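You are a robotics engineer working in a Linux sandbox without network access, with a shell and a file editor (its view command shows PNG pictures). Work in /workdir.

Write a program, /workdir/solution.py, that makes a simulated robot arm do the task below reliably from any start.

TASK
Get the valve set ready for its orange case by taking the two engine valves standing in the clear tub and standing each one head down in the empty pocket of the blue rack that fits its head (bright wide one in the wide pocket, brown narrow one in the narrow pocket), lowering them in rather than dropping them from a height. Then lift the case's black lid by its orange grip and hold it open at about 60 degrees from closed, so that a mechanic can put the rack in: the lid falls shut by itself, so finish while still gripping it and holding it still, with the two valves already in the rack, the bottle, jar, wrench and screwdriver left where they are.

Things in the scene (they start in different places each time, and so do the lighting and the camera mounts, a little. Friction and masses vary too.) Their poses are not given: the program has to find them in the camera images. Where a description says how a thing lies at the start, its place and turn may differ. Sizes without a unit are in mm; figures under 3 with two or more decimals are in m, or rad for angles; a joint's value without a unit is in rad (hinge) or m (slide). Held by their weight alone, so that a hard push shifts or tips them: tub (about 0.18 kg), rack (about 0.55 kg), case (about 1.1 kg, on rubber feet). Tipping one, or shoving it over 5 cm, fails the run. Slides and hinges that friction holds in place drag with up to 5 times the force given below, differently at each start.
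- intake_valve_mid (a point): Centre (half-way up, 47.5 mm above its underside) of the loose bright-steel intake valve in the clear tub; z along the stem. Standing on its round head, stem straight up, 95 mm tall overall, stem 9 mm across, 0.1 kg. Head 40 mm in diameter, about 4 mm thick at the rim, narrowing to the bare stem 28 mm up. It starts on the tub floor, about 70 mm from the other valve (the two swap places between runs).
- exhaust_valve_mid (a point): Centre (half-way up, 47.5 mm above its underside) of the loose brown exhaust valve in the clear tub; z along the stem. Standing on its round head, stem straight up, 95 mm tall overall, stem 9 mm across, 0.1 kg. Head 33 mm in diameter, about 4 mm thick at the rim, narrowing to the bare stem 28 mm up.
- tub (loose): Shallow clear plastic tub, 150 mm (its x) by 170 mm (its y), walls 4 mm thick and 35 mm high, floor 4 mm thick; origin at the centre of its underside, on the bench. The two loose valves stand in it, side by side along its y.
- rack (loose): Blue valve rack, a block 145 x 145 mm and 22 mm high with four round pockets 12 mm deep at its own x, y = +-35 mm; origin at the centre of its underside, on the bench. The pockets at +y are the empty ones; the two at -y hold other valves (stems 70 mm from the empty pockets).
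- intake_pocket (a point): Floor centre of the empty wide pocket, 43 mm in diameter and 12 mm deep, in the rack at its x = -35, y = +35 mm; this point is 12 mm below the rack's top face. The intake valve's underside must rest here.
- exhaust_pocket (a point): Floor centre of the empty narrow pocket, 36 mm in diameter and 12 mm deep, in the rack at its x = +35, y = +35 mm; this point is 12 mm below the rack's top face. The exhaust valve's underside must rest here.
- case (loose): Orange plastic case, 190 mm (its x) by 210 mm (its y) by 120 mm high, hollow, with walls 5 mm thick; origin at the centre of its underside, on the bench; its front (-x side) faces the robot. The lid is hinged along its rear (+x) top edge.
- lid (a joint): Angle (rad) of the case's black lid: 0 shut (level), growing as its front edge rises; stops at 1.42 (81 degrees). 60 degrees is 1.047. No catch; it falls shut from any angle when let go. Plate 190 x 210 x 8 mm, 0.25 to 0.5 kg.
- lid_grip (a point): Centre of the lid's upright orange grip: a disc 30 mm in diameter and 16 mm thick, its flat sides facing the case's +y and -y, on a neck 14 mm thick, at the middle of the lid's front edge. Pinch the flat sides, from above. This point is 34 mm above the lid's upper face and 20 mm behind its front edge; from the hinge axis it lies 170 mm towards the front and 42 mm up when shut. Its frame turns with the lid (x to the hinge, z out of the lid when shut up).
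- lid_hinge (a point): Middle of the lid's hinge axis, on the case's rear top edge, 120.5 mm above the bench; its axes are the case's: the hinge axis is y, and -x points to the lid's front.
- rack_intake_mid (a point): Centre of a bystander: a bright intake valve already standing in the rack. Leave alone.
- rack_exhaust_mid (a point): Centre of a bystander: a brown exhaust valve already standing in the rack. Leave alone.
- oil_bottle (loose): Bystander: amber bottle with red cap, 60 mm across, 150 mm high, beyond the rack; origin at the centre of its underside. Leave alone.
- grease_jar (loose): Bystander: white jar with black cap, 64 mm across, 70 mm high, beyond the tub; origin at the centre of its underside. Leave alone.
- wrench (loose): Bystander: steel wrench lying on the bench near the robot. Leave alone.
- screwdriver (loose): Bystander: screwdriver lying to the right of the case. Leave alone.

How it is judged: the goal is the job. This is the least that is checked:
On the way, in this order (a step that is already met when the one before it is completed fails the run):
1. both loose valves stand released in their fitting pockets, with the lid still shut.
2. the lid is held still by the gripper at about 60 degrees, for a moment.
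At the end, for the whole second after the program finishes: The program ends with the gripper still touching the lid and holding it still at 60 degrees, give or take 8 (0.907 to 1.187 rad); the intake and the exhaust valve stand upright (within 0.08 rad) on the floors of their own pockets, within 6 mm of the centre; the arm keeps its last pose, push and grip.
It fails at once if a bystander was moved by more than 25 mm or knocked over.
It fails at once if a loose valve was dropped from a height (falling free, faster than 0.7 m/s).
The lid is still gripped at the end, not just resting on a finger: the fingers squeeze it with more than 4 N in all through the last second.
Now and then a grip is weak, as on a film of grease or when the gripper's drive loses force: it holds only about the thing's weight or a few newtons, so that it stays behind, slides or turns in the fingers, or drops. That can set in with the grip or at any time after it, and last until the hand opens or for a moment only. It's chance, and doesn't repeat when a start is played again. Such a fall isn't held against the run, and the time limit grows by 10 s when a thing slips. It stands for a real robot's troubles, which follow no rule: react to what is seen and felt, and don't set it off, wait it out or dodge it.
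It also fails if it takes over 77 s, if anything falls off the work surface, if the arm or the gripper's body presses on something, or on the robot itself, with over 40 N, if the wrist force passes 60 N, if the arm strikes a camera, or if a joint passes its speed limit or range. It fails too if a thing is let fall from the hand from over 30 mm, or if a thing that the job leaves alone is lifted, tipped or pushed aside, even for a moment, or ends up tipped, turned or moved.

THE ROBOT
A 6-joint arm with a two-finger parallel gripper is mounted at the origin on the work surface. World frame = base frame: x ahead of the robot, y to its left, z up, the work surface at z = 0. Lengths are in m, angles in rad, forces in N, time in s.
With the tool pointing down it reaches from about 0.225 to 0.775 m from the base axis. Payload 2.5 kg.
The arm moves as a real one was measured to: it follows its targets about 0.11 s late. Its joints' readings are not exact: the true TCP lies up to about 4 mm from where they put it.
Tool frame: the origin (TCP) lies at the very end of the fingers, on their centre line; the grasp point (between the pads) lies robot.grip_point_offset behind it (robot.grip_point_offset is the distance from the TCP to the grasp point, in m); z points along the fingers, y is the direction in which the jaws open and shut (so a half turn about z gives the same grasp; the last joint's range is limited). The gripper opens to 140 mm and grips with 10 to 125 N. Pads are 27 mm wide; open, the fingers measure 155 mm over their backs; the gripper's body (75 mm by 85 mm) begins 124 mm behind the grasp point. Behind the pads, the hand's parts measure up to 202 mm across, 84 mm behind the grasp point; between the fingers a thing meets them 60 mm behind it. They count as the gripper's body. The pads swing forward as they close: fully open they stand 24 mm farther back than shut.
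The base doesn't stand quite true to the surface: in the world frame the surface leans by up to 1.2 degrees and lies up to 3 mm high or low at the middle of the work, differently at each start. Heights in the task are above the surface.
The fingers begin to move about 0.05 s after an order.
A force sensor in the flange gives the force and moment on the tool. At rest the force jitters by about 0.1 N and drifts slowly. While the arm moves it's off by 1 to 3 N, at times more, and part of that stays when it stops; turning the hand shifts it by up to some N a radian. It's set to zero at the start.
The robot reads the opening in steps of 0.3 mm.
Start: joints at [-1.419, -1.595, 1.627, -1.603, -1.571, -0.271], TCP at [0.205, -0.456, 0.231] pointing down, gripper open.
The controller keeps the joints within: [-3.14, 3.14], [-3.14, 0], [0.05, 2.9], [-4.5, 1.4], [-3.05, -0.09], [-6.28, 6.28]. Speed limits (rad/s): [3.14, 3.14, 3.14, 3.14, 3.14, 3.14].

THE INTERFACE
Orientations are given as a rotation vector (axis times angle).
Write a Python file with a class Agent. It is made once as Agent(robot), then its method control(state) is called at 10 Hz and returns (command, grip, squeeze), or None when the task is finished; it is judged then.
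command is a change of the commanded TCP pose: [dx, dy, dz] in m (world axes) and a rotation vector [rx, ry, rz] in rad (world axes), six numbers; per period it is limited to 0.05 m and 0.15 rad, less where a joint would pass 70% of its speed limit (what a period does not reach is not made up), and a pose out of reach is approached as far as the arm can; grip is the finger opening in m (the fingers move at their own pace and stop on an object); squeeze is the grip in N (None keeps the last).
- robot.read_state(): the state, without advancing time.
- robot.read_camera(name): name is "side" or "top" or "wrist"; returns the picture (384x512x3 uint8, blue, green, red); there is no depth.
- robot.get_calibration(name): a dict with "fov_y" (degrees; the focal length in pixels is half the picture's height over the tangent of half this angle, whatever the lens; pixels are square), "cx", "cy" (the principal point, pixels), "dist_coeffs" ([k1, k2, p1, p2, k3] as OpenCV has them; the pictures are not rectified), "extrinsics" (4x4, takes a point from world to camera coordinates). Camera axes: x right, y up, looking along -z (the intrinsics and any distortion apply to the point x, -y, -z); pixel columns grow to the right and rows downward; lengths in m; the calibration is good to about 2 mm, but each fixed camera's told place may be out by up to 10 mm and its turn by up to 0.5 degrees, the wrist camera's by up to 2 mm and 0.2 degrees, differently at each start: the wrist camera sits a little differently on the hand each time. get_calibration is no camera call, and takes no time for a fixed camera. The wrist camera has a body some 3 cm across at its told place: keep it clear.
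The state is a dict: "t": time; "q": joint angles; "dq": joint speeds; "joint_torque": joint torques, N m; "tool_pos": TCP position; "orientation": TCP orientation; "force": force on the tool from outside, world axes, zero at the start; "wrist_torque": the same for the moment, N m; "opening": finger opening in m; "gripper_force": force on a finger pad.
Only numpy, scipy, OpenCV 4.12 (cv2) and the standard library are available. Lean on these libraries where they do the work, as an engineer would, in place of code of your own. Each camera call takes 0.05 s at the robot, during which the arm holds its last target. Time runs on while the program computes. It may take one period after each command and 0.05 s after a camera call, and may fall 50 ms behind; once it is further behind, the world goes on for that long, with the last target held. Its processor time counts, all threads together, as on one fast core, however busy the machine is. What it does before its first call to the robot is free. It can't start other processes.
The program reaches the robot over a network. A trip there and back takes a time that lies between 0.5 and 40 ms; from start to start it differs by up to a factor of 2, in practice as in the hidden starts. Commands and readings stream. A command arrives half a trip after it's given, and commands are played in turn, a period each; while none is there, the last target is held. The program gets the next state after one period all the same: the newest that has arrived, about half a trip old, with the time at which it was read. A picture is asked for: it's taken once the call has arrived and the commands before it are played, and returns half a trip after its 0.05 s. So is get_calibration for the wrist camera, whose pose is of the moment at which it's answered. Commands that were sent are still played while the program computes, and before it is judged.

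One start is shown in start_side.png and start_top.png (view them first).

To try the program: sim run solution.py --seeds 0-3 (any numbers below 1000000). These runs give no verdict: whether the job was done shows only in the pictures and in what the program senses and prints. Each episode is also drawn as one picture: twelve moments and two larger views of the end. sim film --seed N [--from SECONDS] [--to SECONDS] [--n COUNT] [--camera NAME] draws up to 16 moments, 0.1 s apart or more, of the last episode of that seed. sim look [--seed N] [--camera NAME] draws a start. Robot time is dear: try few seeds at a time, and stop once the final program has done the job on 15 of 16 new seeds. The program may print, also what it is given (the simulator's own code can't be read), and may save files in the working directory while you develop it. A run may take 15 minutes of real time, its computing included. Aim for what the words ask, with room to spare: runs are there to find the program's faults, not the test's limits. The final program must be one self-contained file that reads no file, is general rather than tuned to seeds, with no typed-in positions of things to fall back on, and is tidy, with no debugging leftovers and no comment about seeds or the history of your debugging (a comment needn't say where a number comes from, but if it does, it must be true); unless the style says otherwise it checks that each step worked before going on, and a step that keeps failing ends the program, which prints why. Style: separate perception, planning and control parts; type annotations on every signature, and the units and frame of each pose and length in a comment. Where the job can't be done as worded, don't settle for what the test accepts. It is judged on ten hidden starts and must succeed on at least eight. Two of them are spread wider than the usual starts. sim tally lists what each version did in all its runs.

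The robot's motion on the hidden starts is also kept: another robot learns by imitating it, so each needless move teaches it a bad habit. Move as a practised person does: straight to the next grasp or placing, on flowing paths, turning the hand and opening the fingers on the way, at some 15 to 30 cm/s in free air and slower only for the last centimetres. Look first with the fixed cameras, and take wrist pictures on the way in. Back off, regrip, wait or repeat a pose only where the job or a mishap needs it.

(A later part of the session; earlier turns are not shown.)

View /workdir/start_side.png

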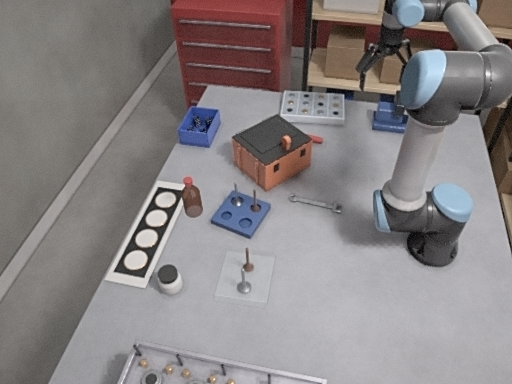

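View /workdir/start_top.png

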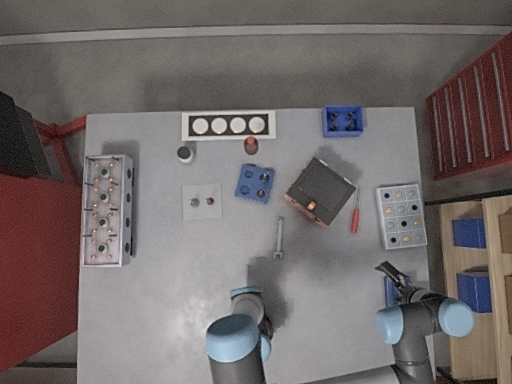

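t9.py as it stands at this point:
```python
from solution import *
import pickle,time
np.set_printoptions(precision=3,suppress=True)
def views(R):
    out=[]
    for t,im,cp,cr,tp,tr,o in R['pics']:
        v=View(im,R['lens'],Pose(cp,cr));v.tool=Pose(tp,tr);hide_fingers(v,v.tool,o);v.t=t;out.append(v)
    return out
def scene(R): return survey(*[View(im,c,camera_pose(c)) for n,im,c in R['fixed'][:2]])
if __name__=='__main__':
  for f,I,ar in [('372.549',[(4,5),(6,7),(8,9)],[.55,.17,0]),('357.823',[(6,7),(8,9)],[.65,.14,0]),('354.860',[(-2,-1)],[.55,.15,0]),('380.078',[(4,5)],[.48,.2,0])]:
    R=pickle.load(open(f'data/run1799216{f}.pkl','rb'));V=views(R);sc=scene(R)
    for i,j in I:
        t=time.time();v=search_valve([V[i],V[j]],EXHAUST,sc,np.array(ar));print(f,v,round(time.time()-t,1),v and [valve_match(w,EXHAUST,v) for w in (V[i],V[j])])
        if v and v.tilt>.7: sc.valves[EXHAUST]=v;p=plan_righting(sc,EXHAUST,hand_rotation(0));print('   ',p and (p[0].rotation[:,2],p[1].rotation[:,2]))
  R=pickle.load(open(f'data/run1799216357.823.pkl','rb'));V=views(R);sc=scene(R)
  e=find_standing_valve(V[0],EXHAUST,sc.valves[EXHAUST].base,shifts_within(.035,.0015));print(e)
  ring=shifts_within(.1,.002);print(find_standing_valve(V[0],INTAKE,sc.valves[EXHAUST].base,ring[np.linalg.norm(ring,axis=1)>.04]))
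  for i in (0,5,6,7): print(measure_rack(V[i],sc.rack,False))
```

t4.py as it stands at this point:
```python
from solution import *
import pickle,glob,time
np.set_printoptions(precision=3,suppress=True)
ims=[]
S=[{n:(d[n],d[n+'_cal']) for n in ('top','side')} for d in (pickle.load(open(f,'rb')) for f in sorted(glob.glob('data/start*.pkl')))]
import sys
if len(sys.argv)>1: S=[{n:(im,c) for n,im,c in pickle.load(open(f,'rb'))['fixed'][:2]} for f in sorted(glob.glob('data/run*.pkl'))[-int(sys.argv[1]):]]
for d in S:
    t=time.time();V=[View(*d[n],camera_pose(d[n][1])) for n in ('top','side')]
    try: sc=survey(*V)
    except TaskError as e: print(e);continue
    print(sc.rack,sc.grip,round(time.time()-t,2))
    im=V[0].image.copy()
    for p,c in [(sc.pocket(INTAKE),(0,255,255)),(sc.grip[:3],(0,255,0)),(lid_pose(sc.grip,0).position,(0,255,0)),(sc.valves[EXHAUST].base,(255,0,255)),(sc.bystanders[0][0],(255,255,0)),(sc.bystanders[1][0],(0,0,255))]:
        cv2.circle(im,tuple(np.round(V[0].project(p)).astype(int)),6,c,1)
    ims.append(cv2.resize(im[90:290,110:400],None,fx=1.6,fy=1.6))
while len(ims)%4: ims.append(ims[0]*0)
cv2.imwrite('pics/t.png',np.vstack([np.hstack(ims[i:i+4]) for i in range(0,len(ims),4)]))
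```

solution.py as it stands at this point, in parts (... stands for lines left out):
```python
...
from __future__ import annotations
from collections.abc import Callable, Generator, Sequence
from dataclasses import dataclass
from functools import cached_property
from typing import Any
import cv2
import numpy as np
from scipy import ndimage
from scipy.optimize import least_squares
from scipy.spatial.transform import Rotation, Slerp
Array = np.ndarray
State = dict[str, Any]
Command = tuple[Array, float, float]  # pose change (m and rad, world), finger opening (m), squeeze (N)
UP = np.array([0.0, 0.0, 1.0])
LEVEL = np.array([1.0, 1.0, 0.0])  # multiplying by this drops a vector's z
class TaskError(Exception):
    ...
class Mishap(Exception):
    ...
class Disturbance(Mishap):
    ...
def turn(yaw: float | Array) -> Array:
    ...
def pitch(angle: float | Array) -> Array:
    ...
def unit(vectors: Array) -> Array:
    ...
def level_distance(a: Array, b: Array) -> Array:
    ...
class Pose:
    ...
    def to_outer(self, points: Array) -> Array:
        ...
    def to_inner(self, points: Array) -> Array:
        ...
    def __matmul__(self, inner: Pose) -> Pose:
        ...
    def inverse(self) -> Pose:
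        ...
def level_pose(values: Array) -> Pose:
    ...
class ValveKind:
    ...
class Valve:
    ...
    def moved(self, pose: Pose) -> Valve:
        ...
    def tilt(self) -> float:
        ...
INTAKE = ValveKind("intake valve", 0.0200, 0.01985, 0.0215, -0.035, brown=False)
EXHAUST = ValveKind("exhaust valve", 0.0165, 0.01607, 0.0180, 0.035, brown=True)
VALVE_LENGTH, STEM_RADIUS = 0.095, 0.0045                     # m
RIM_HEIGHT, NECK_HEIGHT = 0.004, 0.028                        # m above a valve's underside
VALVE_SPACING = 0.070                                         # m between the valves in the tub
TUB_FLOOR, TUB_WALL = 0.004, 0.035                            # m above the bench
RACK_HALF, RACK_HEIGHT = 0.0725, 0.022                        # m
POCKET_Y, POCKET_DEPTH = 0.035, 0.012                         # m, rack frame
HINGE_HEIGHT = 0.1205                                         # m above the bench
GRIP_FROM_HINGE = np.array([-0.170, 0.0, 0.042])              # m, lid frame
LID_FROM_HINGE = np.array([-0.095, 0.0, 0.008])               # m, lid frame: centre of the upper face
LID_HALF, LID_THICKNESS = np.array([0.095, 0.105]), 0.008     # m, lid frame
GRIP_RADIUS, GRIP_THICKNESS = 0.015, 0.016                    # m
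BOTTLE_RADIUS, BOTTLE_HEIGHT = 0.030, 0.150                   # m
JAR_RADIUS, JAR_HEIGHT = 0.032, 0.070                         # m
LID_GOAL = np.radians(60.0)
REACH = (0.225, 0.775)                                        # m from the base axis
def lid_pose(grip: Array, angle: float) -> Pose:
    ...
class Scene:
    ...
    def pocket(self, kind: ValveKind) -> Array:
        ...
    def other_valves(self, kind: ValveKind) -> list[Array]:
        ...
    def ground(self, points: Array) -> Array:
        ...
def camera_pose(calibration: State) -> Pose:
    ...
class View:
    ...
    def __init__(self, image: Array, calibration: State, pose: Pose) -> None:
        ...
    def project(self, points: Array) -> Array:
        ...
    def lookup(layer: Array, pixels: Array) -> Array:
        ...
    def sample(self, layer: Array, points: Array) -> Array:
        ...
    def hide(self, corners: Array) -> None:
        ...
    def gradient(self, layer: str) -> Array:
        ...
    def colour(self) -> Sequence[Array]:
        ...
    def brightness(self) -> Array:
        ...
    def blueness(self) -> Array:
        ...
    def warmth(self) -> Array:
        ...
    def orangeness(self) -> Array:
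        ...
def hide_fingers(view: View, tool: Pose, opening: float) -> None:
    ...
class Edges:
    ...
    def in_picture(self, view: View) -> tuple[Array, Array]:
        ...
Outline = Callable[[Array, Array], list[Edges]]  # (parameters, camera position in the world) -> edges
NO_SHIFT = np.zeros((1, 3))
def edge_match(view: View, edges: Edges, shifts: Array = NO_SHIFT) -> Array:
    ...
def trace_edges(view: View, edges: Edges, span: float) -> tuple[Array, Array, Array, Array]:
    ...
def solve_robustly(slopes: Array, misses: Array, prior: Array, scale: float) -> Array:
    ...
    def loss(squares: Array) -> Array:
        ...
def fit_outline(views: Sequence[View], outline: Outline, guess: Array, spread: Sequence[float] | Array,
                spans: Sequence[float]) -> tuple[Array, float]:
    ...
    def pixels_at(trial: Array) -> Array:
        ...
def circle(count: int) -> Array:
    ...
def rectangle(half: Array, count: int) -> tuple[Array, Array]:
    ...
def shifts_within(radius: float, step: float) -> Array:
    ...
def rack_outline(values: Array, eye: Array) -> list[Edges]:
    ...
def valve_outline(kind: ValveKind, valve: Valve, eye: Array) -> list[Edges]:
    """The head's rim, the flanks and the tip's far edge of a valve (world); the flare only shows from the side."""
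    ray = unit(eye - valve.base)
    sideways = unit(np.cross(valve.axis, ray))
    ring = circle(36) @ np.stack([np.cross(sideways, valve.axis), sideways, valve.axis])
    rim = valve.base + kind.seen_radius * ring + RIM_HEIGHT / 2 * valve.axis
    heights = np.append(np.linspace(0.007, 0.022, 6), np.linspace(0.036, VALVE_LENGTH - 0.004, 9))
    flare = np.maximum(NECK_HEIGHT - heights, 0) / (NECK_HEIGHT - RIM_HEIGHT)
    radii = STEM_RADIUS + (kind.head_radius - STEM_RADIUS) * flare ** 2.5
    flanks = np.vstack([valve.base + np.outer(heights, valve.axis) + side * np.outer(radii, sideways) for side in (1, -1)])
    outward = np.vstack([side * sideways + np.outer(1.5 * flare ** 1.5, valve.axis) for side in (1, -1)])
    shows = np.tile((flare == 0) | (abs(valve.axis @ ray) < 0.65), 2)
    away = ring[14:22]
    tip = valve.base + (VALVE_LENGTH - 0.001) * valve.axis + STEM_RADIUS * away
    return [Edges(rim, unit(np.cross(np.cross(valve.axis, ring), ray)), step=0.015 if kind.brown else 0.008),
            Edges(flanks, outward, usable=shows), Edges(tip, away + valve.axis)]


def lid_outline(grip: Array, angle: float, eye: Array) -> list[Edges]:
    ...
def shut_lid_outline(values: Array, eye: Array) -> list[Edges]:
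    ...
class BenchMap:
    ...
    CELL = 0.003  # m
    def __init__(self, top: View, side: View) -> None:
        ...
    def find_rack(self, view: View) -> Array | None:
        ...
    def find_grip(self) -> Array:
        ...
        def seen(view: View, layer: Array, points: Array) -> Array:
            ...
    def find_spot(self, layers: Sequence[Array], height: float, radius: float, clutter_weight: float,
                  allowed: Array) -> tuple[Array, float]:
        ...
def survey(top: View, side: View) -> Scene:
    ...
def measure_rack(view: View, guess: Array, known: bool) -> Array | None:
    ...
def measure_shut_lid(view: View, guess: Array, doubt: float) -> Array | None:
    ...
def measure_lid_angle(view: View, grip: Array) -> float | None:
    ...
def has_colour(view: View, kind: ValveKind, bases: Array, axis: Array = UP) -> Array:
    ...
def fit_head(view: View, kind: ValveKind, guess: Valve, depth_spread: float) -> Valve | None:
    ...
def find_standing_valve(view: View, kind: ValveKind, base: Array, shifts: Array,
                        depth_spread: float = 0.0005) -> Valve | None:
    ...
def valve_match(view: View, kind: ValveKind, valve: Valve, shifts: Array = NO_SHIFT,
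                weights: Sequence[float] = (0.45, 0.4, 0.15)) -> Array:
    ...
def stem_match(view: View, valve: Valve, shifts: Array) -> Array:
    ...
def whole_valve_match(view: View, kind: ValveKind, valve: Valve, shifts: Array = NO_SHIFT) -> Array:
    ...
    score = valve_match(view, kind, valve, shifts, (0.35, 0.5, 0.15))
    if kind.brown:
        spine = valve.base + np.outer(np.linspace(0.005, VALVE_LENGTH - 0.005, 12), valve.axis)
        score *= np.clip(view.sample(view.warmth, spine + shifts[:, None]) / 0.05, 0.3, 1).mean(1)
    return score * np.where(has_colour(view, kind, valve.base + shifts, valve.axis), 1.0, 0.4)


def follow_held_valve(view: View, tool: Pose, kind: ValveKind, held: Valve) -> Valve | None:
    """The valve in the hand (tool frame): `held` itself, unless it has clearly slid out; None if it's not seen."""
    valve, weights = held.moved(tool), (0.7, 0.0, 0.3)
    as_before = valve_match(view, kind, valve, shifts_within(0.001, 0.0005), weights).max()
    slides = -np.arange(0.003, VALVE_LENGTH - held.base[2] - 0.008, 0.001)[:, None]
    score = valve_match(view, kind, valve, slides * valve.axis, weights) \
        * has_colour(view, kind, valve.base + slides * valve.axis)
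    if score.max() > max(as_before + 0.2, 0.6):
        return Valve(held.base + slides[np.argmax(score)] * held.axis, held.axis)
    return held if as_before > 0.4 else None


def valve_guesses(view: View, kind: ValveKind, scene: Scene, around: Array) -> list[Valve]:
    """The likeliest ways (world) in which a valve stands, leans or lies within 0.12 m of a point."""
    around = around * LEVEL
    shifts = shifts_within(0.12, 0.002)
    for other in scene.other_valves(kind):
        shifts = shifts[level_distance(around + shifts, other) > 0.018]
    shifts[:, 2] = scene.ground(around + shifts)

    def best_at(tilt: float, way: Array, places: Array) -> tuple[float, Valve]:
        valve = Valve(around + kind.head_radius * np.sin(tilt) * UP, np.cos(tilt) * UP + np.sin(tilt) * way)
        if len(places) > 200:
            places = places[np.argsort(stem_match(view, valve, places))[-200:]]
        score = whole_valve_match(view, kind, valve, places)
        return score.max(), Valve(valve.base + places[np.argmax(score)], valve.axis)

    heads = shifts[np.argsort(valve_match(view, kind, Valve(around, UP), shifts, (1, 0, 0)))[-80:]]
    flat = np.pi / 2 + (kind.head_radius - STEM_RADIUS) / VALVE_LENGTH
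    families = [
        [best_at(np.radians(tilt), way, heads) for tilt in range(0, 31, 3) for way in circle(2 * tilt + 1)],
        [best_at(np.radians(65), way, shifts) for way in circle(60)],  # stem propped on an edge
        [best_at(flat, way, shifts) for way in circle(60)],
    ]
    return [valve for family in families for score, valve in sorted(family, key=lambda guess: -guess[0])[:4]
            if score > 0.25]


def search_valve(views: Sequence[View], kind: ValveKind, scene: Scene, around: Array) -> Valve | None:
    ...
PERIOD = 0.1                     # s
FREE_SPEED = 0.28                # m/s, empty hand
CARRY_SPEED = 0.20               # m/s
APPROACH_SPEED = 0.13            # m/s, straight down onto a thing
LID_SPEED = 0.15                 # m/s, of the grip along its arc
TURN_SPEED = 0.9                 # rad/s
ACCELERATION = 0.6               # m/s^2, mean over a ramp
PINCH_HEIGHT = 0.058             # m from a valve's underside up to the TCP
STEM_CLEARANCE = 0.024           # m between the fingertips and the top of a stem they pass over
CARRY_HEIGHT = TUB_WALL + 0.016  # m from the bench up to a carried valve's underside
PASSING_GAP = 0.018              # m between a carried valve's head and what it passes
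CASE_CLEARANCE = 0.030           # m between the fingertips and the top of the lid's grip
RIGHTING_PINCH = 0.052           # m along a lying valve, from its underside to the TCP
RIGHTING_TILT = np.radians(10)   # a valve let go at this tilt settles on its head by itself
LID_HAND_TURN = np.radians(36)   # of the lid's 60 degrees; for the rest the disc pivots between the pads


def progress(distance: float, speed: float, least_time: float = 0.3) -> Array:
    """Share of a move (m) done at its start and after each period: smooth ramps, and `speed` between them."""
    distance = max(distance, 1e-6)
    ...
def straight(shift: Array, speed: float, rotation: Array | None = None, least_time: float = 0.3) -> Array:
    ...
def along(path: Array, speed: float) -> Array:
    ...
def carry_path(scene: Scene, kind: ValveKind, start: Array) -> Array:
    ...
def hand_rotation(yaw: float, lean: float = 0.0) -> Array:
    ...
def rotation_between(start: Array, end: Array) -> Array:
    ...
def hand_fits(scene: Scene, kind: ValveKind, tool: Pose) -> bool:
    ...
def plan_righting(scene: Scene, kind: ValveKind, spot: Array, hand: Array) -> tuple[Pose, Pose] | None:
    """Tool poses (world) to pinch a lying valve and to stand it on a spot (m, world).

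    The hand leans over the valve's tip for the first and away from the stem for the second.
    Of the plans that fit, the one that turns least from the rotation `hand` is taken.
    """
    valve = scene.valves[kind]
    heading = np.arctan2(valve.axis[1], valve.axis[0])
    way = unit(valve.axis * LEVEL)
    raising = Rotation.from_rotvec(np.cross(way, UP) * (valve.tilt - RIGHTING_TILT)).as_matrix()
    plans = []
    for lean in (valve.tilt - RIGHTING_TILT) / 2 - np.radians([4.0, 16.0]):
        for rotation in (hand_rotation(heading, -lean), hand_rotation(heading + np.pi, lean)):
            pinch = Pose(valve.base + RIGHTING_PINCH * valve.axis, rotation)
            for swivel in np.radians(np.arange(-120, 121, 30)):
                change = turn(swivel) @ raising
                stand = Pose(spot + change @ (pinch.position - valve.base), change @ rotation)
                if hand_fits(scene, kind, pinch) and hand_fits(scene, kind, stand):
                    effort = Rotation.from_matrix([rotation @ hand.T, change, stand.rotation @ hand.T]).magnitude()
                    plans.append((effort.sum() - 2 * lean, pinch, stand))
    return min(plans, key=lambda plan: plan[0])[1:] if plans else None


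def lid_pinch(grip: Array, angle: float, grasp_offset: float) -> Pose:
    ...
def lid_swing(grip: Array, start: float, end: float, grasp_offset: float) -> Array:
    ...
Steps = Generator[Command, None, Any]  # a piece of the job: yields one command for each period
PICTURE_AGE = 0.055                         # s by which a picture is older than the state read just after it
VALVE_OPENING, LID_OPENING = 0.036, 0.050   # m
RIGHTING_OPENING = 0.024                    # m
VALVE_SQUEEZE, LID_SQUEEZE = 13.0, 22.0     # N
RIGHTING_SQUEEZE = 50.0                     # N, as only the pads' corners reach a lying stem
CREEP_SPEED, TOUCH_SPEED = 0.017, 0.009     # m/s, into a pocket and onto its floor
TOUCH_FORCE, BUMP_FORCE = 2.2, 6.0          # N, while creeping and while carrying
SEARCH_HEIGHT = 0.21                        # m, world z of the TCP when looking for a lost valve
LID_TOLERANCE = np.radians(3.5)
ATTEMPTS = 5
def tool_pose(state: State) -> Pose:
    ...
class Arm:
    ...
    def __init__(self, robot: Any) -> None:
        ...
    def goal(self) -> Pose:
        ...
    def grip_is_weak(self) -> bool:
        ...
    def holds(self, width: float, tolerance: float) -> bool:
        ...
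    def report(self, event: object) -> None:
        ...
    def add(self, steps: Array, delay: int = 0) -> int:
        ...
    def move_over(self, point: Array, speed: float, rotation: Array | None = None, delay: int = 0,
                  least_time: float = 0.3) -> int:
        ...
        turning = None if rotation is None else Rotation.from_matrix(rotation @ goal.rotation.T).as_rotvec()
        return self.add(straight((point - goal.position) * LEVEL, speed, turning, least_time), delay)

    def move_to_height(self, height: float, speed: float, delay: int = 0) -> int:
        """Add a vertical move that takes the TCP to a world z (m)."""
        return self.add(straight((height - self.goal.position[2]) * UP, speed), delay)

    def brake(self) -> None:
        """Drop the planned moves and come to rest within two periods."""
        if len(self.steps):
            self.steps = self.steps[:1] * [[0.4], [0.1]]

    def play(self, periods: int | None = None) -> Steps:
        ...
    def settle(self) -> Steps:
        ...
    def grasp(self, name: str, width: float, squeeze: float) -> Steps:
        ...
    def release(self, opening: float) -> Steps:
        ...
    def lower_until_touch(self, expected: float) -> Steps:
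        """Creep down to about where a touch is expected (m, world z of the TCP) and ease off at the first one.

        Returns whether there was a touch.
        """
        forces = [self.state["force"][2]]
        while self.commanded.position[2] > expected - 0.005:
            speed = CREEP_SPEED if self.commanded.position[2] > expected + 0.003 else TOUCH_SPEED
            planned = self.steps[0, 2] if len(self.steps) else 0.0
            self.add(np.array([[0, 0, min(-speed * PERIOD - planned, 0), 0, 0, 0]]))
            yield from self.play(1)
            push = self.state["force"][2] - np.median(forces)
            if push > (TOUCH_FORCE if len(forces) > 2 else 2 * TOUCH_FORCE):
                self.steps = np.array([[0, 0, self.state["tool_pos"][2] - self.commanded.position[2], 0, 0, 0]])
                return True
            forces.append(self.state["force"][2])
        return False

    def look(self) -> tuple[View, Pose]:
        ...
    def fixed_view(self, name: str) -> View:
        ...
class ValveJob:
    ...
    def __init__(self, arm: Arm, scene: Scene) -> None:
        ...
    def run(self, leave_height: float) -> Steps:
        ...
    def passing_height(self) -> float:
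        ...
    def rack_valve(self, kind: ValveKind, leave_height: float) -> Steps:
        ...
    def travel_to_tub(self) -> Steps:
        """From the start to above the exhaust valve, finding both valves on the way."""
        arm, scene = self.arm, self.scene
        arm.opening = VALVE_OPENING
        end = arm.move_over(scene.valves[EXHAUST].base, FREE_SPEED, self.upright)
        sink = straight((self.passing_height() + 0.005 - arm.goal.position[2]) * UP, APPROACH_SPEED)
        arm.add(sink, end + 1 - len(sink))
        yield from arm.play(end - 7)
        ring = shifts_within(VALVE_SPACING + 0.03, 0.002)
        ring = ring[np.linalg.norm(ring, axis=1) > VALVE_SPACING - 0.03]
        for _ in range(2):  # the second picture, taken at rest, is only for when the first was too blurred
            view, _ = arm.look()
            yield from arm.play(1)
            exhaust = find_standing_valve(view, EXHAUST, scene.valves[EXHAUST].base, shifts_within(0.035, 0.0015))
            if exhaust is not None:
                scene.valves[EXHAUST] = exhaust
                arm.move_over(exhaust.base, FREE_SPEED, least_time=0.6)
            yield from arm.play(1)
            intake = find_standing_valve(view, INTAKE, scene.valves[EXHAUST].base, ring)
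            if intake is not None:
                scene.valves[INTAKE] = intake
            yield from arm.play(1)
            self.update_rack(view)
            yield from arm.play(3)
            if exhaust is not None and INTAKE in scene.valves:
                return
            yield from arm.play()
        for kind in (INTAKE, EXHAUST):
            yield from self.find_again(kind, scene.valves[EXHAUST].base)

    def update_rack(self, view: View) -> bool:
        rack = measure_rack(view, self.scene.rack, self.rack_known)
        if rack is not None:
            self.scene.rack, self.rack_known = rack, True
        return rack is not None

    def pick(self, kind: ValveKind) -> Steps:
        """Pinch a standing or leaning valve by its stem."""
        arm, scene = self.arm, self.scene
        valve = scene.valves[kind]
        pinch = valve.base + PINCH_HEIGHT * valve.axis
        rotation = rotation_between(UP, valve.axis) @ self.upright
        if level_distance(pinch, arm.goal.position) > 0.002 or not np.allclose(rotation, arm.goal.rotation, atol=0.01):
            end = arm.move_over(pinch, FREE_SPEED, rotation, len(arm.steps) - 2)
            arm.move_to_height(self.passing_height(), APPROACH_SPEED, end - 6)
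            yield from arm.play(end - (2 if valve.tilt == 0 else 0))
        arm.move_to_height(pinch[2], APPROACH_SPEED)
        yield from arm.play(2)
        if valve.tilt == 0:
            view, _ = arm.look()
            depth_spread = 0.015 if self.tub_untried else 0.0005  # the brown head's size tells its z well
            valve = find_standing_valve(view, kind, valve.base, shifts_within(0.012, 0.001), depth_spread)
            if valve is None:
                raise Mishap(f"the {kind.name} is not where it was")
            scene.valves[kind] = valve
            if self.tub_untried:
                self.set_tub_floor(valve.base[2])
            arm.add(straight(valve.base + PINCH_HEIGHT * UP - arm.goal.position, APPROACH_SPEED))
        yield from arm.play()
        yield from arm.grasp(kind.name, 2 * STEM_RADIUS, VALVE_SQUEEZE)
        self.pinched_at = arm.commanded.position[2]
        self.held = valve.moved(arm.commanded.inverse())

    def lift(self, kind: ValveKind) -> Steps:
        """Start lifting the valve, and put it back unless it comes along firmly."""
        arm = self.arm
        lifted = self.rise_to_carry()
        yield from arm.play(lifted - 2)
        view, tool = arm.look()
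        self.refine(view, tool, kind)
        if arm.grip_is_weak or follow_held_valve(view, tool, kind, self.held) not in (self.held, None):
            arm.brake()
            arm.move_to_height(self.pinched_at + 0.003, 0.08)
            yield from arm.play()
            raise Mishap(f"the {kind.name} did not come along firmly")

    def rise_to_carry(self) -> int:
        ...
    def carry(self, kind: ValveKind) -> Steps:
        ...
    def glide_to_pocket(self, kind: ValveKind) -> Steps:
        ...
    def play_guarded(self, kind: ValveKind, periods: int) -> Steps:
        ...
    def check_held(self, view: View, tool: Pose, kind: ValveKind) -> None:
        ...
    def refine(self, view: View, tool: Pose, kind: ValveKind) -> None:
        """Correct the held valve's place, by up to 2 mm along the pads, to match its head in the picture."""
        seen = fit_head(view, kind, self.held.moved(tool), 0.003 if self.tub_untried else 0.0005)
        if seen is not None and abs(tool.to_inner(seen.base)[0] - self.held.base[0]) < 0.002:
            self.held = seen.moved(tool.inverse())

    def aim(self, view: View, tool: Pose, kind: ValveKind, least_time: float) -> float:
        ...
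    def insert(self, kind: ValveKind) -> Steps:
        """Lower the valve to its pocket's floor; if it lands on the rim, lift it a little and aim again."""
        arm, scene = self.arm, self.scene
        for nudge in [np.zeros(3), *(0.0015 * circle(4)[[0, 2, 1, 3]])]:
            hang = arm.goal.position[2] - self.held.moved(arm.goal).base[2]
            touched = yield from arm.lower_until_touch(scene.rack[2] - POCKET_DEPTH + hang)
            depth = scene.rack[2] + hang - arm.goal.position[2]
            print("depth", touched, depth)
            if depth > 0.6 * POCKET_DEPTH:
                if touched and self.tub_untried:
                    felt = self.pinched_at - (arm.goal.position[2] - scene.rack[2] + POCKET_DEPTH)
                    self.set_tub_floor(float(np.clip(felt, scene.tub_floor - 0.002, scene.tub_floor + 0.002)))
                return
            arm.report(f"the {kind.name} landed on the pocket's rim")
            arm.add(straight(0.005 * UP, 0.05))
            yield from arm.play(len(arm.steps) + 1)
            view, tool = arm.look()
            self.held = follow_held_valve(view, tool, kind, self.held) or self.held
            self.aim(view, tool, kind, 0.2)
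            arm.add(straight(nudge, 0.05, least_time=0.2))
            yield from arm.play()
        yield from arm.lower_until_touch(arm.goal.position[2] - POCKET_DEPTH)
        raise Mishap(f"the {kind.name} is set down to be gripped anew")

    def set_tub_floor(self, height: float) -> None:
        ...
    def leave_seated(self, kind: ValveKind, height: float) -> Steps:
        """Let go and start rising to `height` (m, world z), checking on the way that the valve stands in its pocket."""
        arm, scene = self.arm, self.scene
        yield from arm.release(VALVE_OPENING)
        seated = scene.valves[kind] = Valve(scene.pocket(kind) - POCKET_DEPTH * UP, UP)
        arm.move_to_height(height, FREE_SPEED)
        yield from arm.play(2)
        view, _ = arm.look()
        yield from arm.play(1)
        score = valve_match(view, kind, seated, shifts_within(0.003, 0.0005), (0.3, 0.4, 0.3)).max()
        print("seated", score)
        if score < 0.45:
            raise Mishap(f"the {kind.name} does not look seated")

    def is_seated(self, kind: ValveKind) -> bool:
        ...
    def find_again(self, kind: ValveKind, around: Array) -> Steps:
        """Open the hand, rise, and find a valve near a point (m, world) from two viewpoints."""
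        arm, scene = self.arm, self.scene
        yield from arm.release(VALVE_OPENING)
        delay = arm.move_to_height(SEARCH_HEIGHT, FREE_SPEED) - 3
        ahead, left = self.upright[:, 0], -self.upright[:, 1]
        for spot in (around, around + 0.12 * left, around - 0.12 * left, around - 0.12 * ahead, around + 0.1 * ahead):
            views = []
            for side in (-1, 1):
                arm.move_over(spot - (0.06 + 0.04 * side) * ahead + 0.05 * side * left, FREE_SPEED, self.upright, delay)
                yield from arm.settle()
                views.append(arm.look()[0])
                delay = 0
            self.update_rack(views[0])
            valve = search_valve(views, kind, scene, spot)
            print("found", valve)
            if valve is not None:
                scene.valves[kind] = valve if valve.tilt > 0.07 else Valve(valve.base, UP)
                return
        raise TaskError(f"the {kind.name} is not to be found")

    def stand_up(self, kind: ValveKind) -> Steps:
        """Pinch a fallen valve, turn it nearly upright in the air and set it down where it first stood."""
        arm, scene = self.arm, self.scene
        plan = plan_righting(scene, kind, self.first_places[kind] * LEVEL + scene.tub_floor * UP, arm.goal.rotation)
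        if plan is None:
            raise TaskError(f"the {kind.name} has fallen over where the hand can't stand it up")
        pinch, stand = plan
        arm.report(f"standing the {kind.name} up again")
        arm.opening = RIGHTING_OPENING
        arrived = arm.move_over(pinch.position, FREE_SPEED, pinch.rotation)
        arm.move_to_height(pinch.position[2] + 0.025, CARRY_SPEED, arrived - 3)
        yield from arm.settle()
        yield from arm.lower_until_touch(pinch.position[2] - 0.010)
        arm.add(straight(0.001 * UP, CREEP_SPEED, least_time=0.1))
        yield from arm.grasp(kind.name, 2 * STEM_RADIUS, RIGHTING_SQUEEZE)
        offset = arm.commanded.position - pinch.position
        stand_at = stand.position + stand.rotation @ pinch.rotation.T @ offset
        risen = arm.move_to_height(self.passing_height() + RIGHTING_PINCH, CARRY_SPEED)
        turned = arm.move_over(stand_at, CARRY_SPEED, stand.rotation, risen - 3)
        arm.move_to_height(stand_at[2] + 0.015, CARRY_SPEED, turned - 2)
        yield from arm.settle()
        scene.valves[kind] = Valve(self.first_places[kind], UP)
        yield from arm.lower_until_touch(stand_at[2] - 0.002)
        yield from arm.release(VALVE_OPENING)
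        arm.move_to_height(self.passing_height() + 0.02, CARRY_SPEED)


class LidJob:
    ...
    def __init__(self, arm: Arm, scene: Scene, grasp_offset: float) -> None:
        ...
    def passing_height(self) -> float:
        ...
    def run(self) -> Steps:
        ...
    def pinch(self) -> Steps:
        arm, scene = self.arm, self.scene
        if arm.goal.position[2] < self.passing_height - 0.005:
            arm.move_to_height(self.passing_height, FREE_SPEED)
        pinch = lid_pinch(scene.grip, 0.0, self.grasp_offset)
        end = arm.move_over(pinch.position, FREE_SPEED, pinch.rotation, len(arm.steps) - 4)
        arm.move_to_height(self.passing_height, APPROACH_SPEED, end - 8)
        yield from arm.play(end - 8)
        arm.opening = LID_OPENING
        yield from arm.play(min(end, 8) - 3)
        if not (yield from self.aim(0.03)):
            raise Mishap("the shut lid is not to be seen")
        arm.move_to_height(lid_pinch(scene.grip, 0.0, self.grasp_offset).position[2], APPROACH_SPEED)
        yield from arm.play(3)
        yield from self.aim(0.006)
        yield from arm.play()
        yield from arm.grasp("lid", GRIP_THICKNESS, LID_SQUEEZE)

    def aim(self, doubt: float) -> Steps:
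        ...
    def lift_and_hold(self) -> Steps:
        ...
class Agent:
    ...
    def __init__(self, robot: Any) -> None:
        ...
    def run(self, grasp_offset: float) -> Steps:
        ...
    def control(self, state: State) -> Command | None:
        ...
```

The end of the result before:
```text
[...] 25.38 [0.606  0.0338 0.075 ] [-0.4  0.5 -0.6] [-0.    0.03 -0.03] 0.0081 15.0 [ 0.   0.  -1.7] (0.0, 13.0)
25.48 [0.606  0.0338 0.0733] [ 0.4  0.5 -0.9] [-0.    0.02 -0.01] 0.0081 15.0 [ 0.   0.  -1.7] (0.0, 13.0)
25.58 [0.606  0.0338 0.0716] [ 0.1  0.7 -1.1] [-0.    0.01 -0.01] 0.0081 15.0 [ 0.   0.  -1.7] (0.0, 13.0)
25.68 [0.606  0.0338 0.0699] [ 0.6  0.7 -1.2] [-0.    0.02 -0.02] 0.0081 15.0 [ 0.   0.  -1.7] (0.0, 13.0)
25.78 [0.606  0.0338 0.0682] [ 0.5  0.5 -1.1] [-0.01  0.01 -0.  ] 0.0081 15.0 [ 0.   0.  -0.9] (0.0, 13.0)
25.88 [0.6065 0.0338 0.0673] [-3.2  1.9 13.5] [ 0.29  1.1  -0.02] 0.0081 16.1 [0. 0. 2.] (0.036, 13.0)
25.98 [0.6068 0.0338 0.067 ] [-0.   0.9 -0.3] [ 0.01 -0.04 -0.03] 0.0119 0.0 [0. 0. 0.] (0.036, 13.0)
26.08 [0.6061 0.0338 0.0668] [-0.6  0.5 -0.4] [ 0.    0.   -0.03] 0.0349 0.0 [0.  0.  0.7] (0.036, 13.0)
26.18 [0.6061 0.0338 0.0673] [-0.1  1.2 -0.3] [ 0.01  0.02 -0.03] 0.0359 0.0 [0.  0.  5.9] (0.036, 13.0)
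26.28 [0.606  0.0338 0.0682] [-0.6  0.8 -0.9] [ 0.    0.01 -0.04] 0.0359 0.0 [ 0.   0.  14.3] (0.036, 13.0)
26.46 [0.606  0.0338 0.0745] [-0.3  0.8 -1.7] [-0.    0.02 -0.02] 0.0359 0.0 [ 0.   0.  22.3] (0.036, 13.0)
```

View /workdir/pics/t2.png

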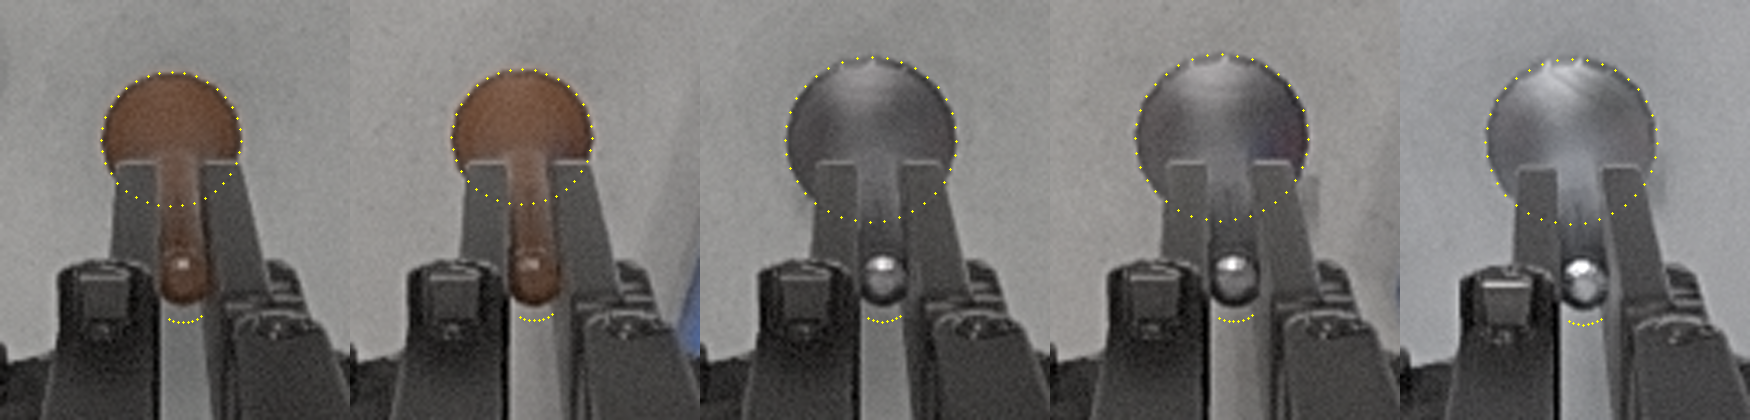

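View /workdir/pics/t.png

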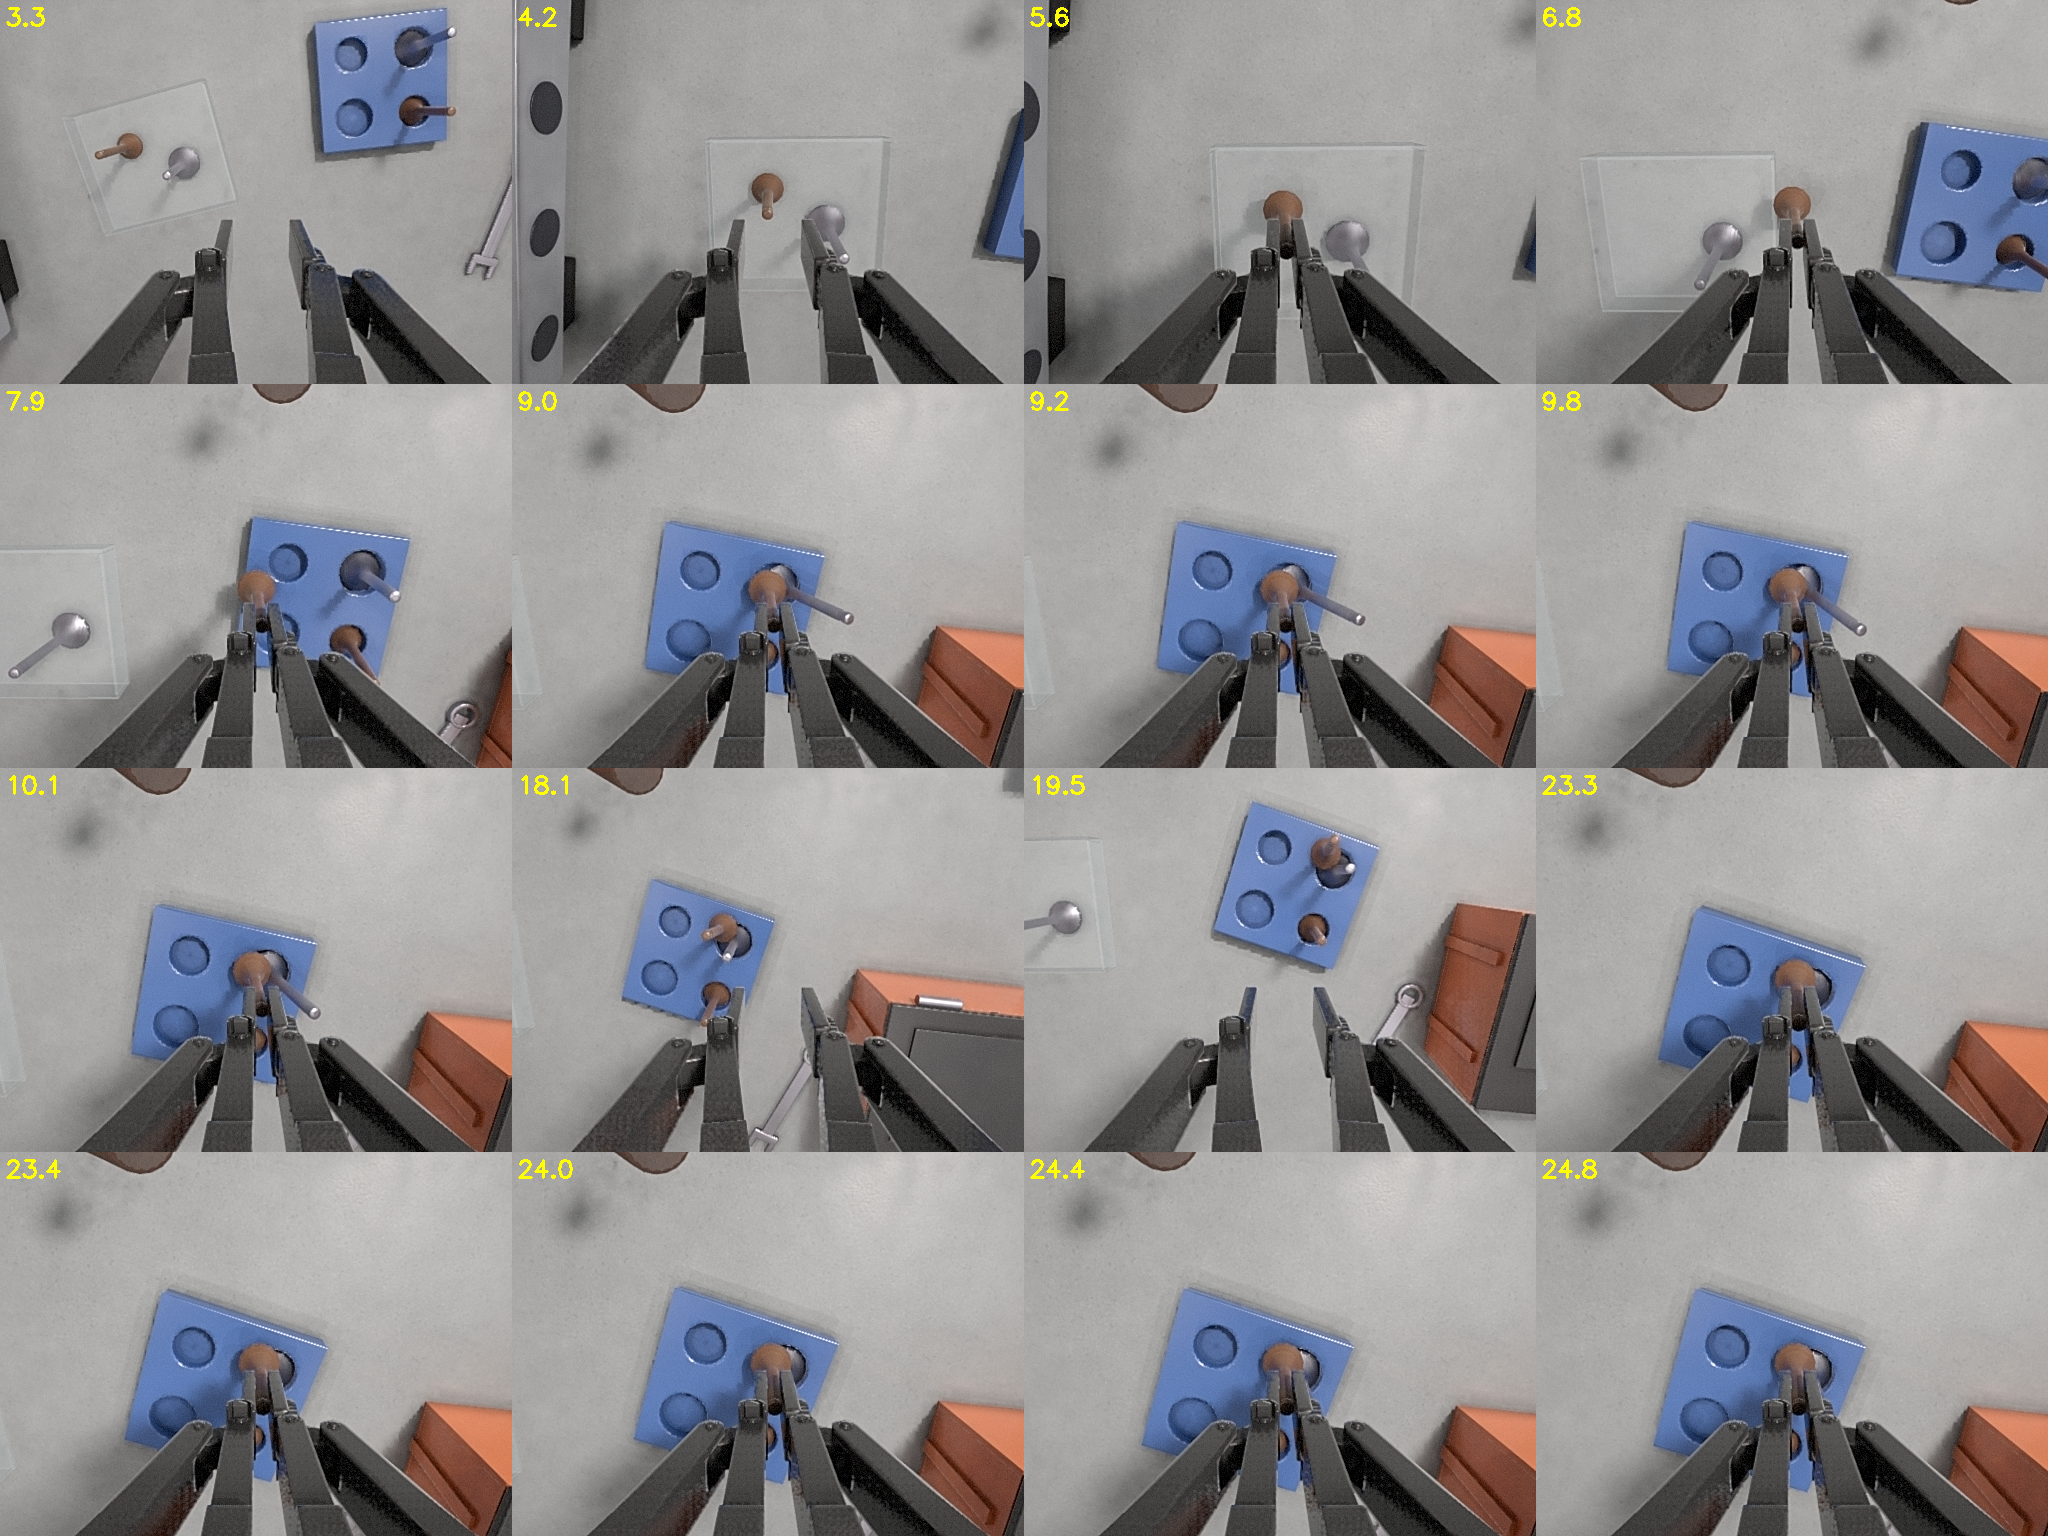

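```bash
cd /workdir; python3 - <<'E'
s=open('solution.py').read()
def rep(a,b):
    global s
    assert s.count(a)==1,(s.count(a),a)
    s=s.replace(a,b)
def between(a,b,new):
    global s
    i=s.index(a);j=s.index(b,i); s=s[:i]+new+s[j:]
rep("tip = valve.base + (VALVE_LENGTH - 0.001) * valve.axis + STEM_RADIUS * away","tip = valve.base + (VALVE_LENGTH - 0.003) * valve.axis + STEM_RADIUS * unit(away + valve.axis - ray * (valve.axis @ ray))")
between("def follow_held_valve","def valve_guesses",'''def follow_held_valve(view: View, tool: Pose, kind: ValveKind, held: Valve) -> Valve | None:
    """The valve in the hand (tool frame): `held` itself, unless it has clearly slid out; None if it's not seen."""
    valve = held.moved(tool)
    slides = np.arange(0.0, VALVE_LENGTH - held.base[2], 0.001)
    shifts = -np.outer(slides, valve.axis)
    head, _, tip = (edge_match(view, part, shifts) for part in valve_outline(kind, valve, view.pose.position))
    score = 0.75 * head * has_colour(view, kind, valve.base + shifts) + 0.25 * ndimage.maximum_filter1d(tip, 11)
    best = np.argmax(score - 0.12 * (slides > 0.006))
    if score[best] < 0.6:
        return None
    if slides[best] <= 0.006:
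        return held
    slide, _ = fit_outline([view], lambda v, eye: valve_outline(kind, Valve(valve.base - v * valve.axis, valve.axis), eye)[:1],
                           slides[[best]], (0.01,), (2, 2))
    return Valve(held.base - slide * held.axis, held.axis)


''')
rep('''        rack = measure_rack(view, self.scene.rack, self.rack_known)
''','''        rack = measure_rack(view, self.scene.rack, True) if self.rack_known else None
        if rack is None:
            rack = measure_rack(view, self.scene.rack, False)
''')
rep('''            arm.move_to_height(self.pinched_at + 0.003, 0.08)
            yield from arm.play()
''','''            yield from arm.play()
            yield from arm.lower_until_touch(self.pinched_at + 0.005)
''')
rep("expected - 0.005:","expected - 0.007:")
rep("pinch.position[2] - 0.010)","pinch.position[2] - 0.008)")
rep('''            arm.add(straight(0.005 * UP, 0.05))
''','''            camera = arm.camera_in_tool.position  # the touch tells how far along its line of sight the head is
            sight = self.held.base - camera
            self.held = Valve(camera + sight * (1 - min(depth, 0.0) / sight[2]), self.held.axis)
            arm.add(straight(0.005 * UP, 0.05))
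''')
rep('''    def brake(self)''','''    def hop(self, point: Array, height: float, rotation: Array, overlap: int) -> int:
        """Add an arch to above a point (m, world): up to a world z (m) first, or down to it last.

        The level move starts `overlap` periods before the rise ends. Returns the periods until it ends.
        """
        if self.goal.position[2] < height - 0.004:
            self.move_to_height(height, FREE_SPEED)
        end = self.move_over(point, FREE_SPEED, rotation, len(self.steps) - overlap)
        if self.goal.position[2] > height + 0.004:
            self.move_to_height(height, APPROACH_SPEED, end - 6)
        return end

    def brake(self)''')
between("        if level_distance(pinch, arm.goal.position) > 0.002","        arm.move_to_height(pinch[2]",'''        if level_distance(pinch, arm.goal.position) > 0.005 or not np.allclose(rotation, arm.goal.rotation, atol=0.02):
            end = arm.hop(pinch, self.passing_height(), rotation, 2)
            yield from arm.play(end - (2 if valve.tilt == 0 else 0))
''')
between("        if arm.goal.position[2] < self.passing_height - 0.005","        yield from arm.play(end - 8)",'''        pinch = lid_pinch(scene.grip, 0.0, self.grasp_offset)
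        end = arm.hop(pinch.position, self.passing_height, pinch.rotation, 4)
''')
rep("depth_spread = 0.015 if self.tub_untried else 0.0005  # the brown head's size tells its z well","depth_spread = 0.015 if kind.brown else 0.001  # only the brown head is distinct enough to tell z by its size")
rep("0.003 if self.tub_untried else 0.0005","0.003 if kind.brown else 0.0005")
rep('''        yield from arm.release(VALVE_OPENING)
        delay = arm.move_to_height(SEARCH''','''        yield from arm.release(VALVE_OPENING)
        yield from arm.settle()
        view, _ = arm.look()
        valve = find_standing_valve(view, kind, around * LEVEL + scene.ground(around) * UP, shifts_within(0.012, 0.001))
        if valve is not None and valve_match(view, kind, valve, shifts_within(0.001, 0.001), (0.3, 0.4, 0.3)).max() > 0.7:
            scene.valves[kind] = valve
            print("quick", valve)
            return
        delay = arm.move_to_height(SEARCH''')
rep('"""Open the hand, rise, and find a valve near a point (m, world) from two viewpoints."""','"""Open the hand and find a valve near a point (m, world): at a glance if it stands there, else from above."""')
rep("RIGHTING_TILT = np.radians(10) ","RIGHTING_TILT = np.radians(14) ")
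rep("np.radians([4.0, 16.0])","np.radians([4.0, 12.0, 20.0])")
open('solution.py','w').write(s)
E
cat > t13.py <<'E'
from t9 import *
import glob,solution
np.set_printoptions(precision=2,suppress=True,linewidth=200)
# every in-hand picture of the recorded runs
n=0;out=[]
for f in sorted(glob.glob('data/run*.pkl')):
    R=pickle.load(open(f,'rb'));V=views(R);held=None;res=[]
    for v,p in zip(V,R['pics']):
        if not .006<p[6]<.0095: held=None;continue
        if held is None:
            h=Valve(np.array([.0005,0,.058]),-UP);kind=EXHAUST if has_colour(v,EXHAUST,h.moved(v.tool).base[None])[0] else INTAKE
            s=fit_head(v,kind,h.moved(v.tool),.003 if kind.brown else .0005);held=s.moved(v.tool.inverse()) if s else h
        r=follow_held_valve(v,v.tool,kind,held);n+=1
        res.append('.' if r is held else 'N%.1f'%v.t if r is None else 's%.0f@%.1f'%((r.base[2]-held.base[2])*1e3,v.t))
    print(f[-11:-4],' '.join(res))
R=pickle.load(open('data/run1799217093.317.pkl','rb'));sc=scene(R);print(sc)
spot=views(R)[8].tool.position*LEVEL
sc.valves={INTAKE:Valve(np.array([0.5019,0.2297,0.0174]),np.array([0.9084,-0.3187,0.2706])),EXHAUST:Valve(sc.pocket(EXHAUST)-.012*UP,UP)}
hf=solution.hand_fits;seen=set()
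def h(s,k,t):
    r=hf(s,k,t);m=str((t.position,t.rotation[:,2],r))
    if m not in seen: print(m);seen.add(m)
    return r
solution.hand_fits=h
print(plan_righting(sc,INTAKE,spot,hand_rotation(0)))
E
python3 t13.py | cut -c1-250 | head -70
```

```text
623.394 . . . . . .
625.335 . . . . . .
626.929 . . N7.4 . . .
694.867 . . . . . .
696.499 . . .
700.071 . . . . . .
700.125 . . . . . .
706.171 . . . .
724.480 . . . . . .
732.053 . . N7.4 . . .
732.878 . . . . . .
736.167 . . . . . .
754.081 . . . . . .
758.124 . . . . . .
760.947 . . . . . .
250.637 . . . . . .
254.540 . . . . . .
257.096 . . . . . .
260.067 . . N7.6 . . .
354.860 .
357.823 . .
372.549 .
380.078 . . . . . . . .
691.654 . . N7.6 . . s26@16.8 s27@16.9 s21@17.5 s21@17.8 .
730.723 . . . . .
747.420 .
750.347 . . . . . . . . .
848.046 . . N7.4 N7.7 N8.7 N9.2 N9.4 N10.0 N10.5 N10.6 N11.2 N11.7 N11.8 N12.4 N12.9 N42.0 N42.1 N42.9 .
093.317 . . . .
130.325 . . N7.3 . . . . . . . . . .
133.368 . s13@6.8 N7.9 N9.0 N9.2 N9.8 N10.1 N10.5 N11.3 N11.5 N12.0 N12.5 N12.9 N13.7 N13.8 N14.4 N15.2 . . . . . . . . . . . . . . . . . . . . . . . . . .
134.726 . . . . . . . . . . . .
161.664 . . . . . . s31@23.2 . . .
188.022 . . . . . . . . .
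192.379 . . . . . s38@14.7 . . .
195.635 . . . . . .
Scene(rack=array([ 0.59,  0.19,  0.02, -0.27]), grip=array([ 0.5 , -0.15,  0.16,  0.37]), valves={ValveKind(name='exhaust valve', head_radius=0.0165, seen_radius=0.01607, pocket_radius=0.018, pocket_x=0.035, brown=True): Valve(base=array([0.38, 0.26,
(array([0.55, 0.21, 0.03]), array([-0.42,  0.15, -0.9 ]), False)
(array([0.55, 0.21, 0.03]), array([-0.29,  0.1 , -0.95]), False)
(array([0.55, 0.21, 0.03]), array([-0.17,  0.06, -0.98]), False)
None
```

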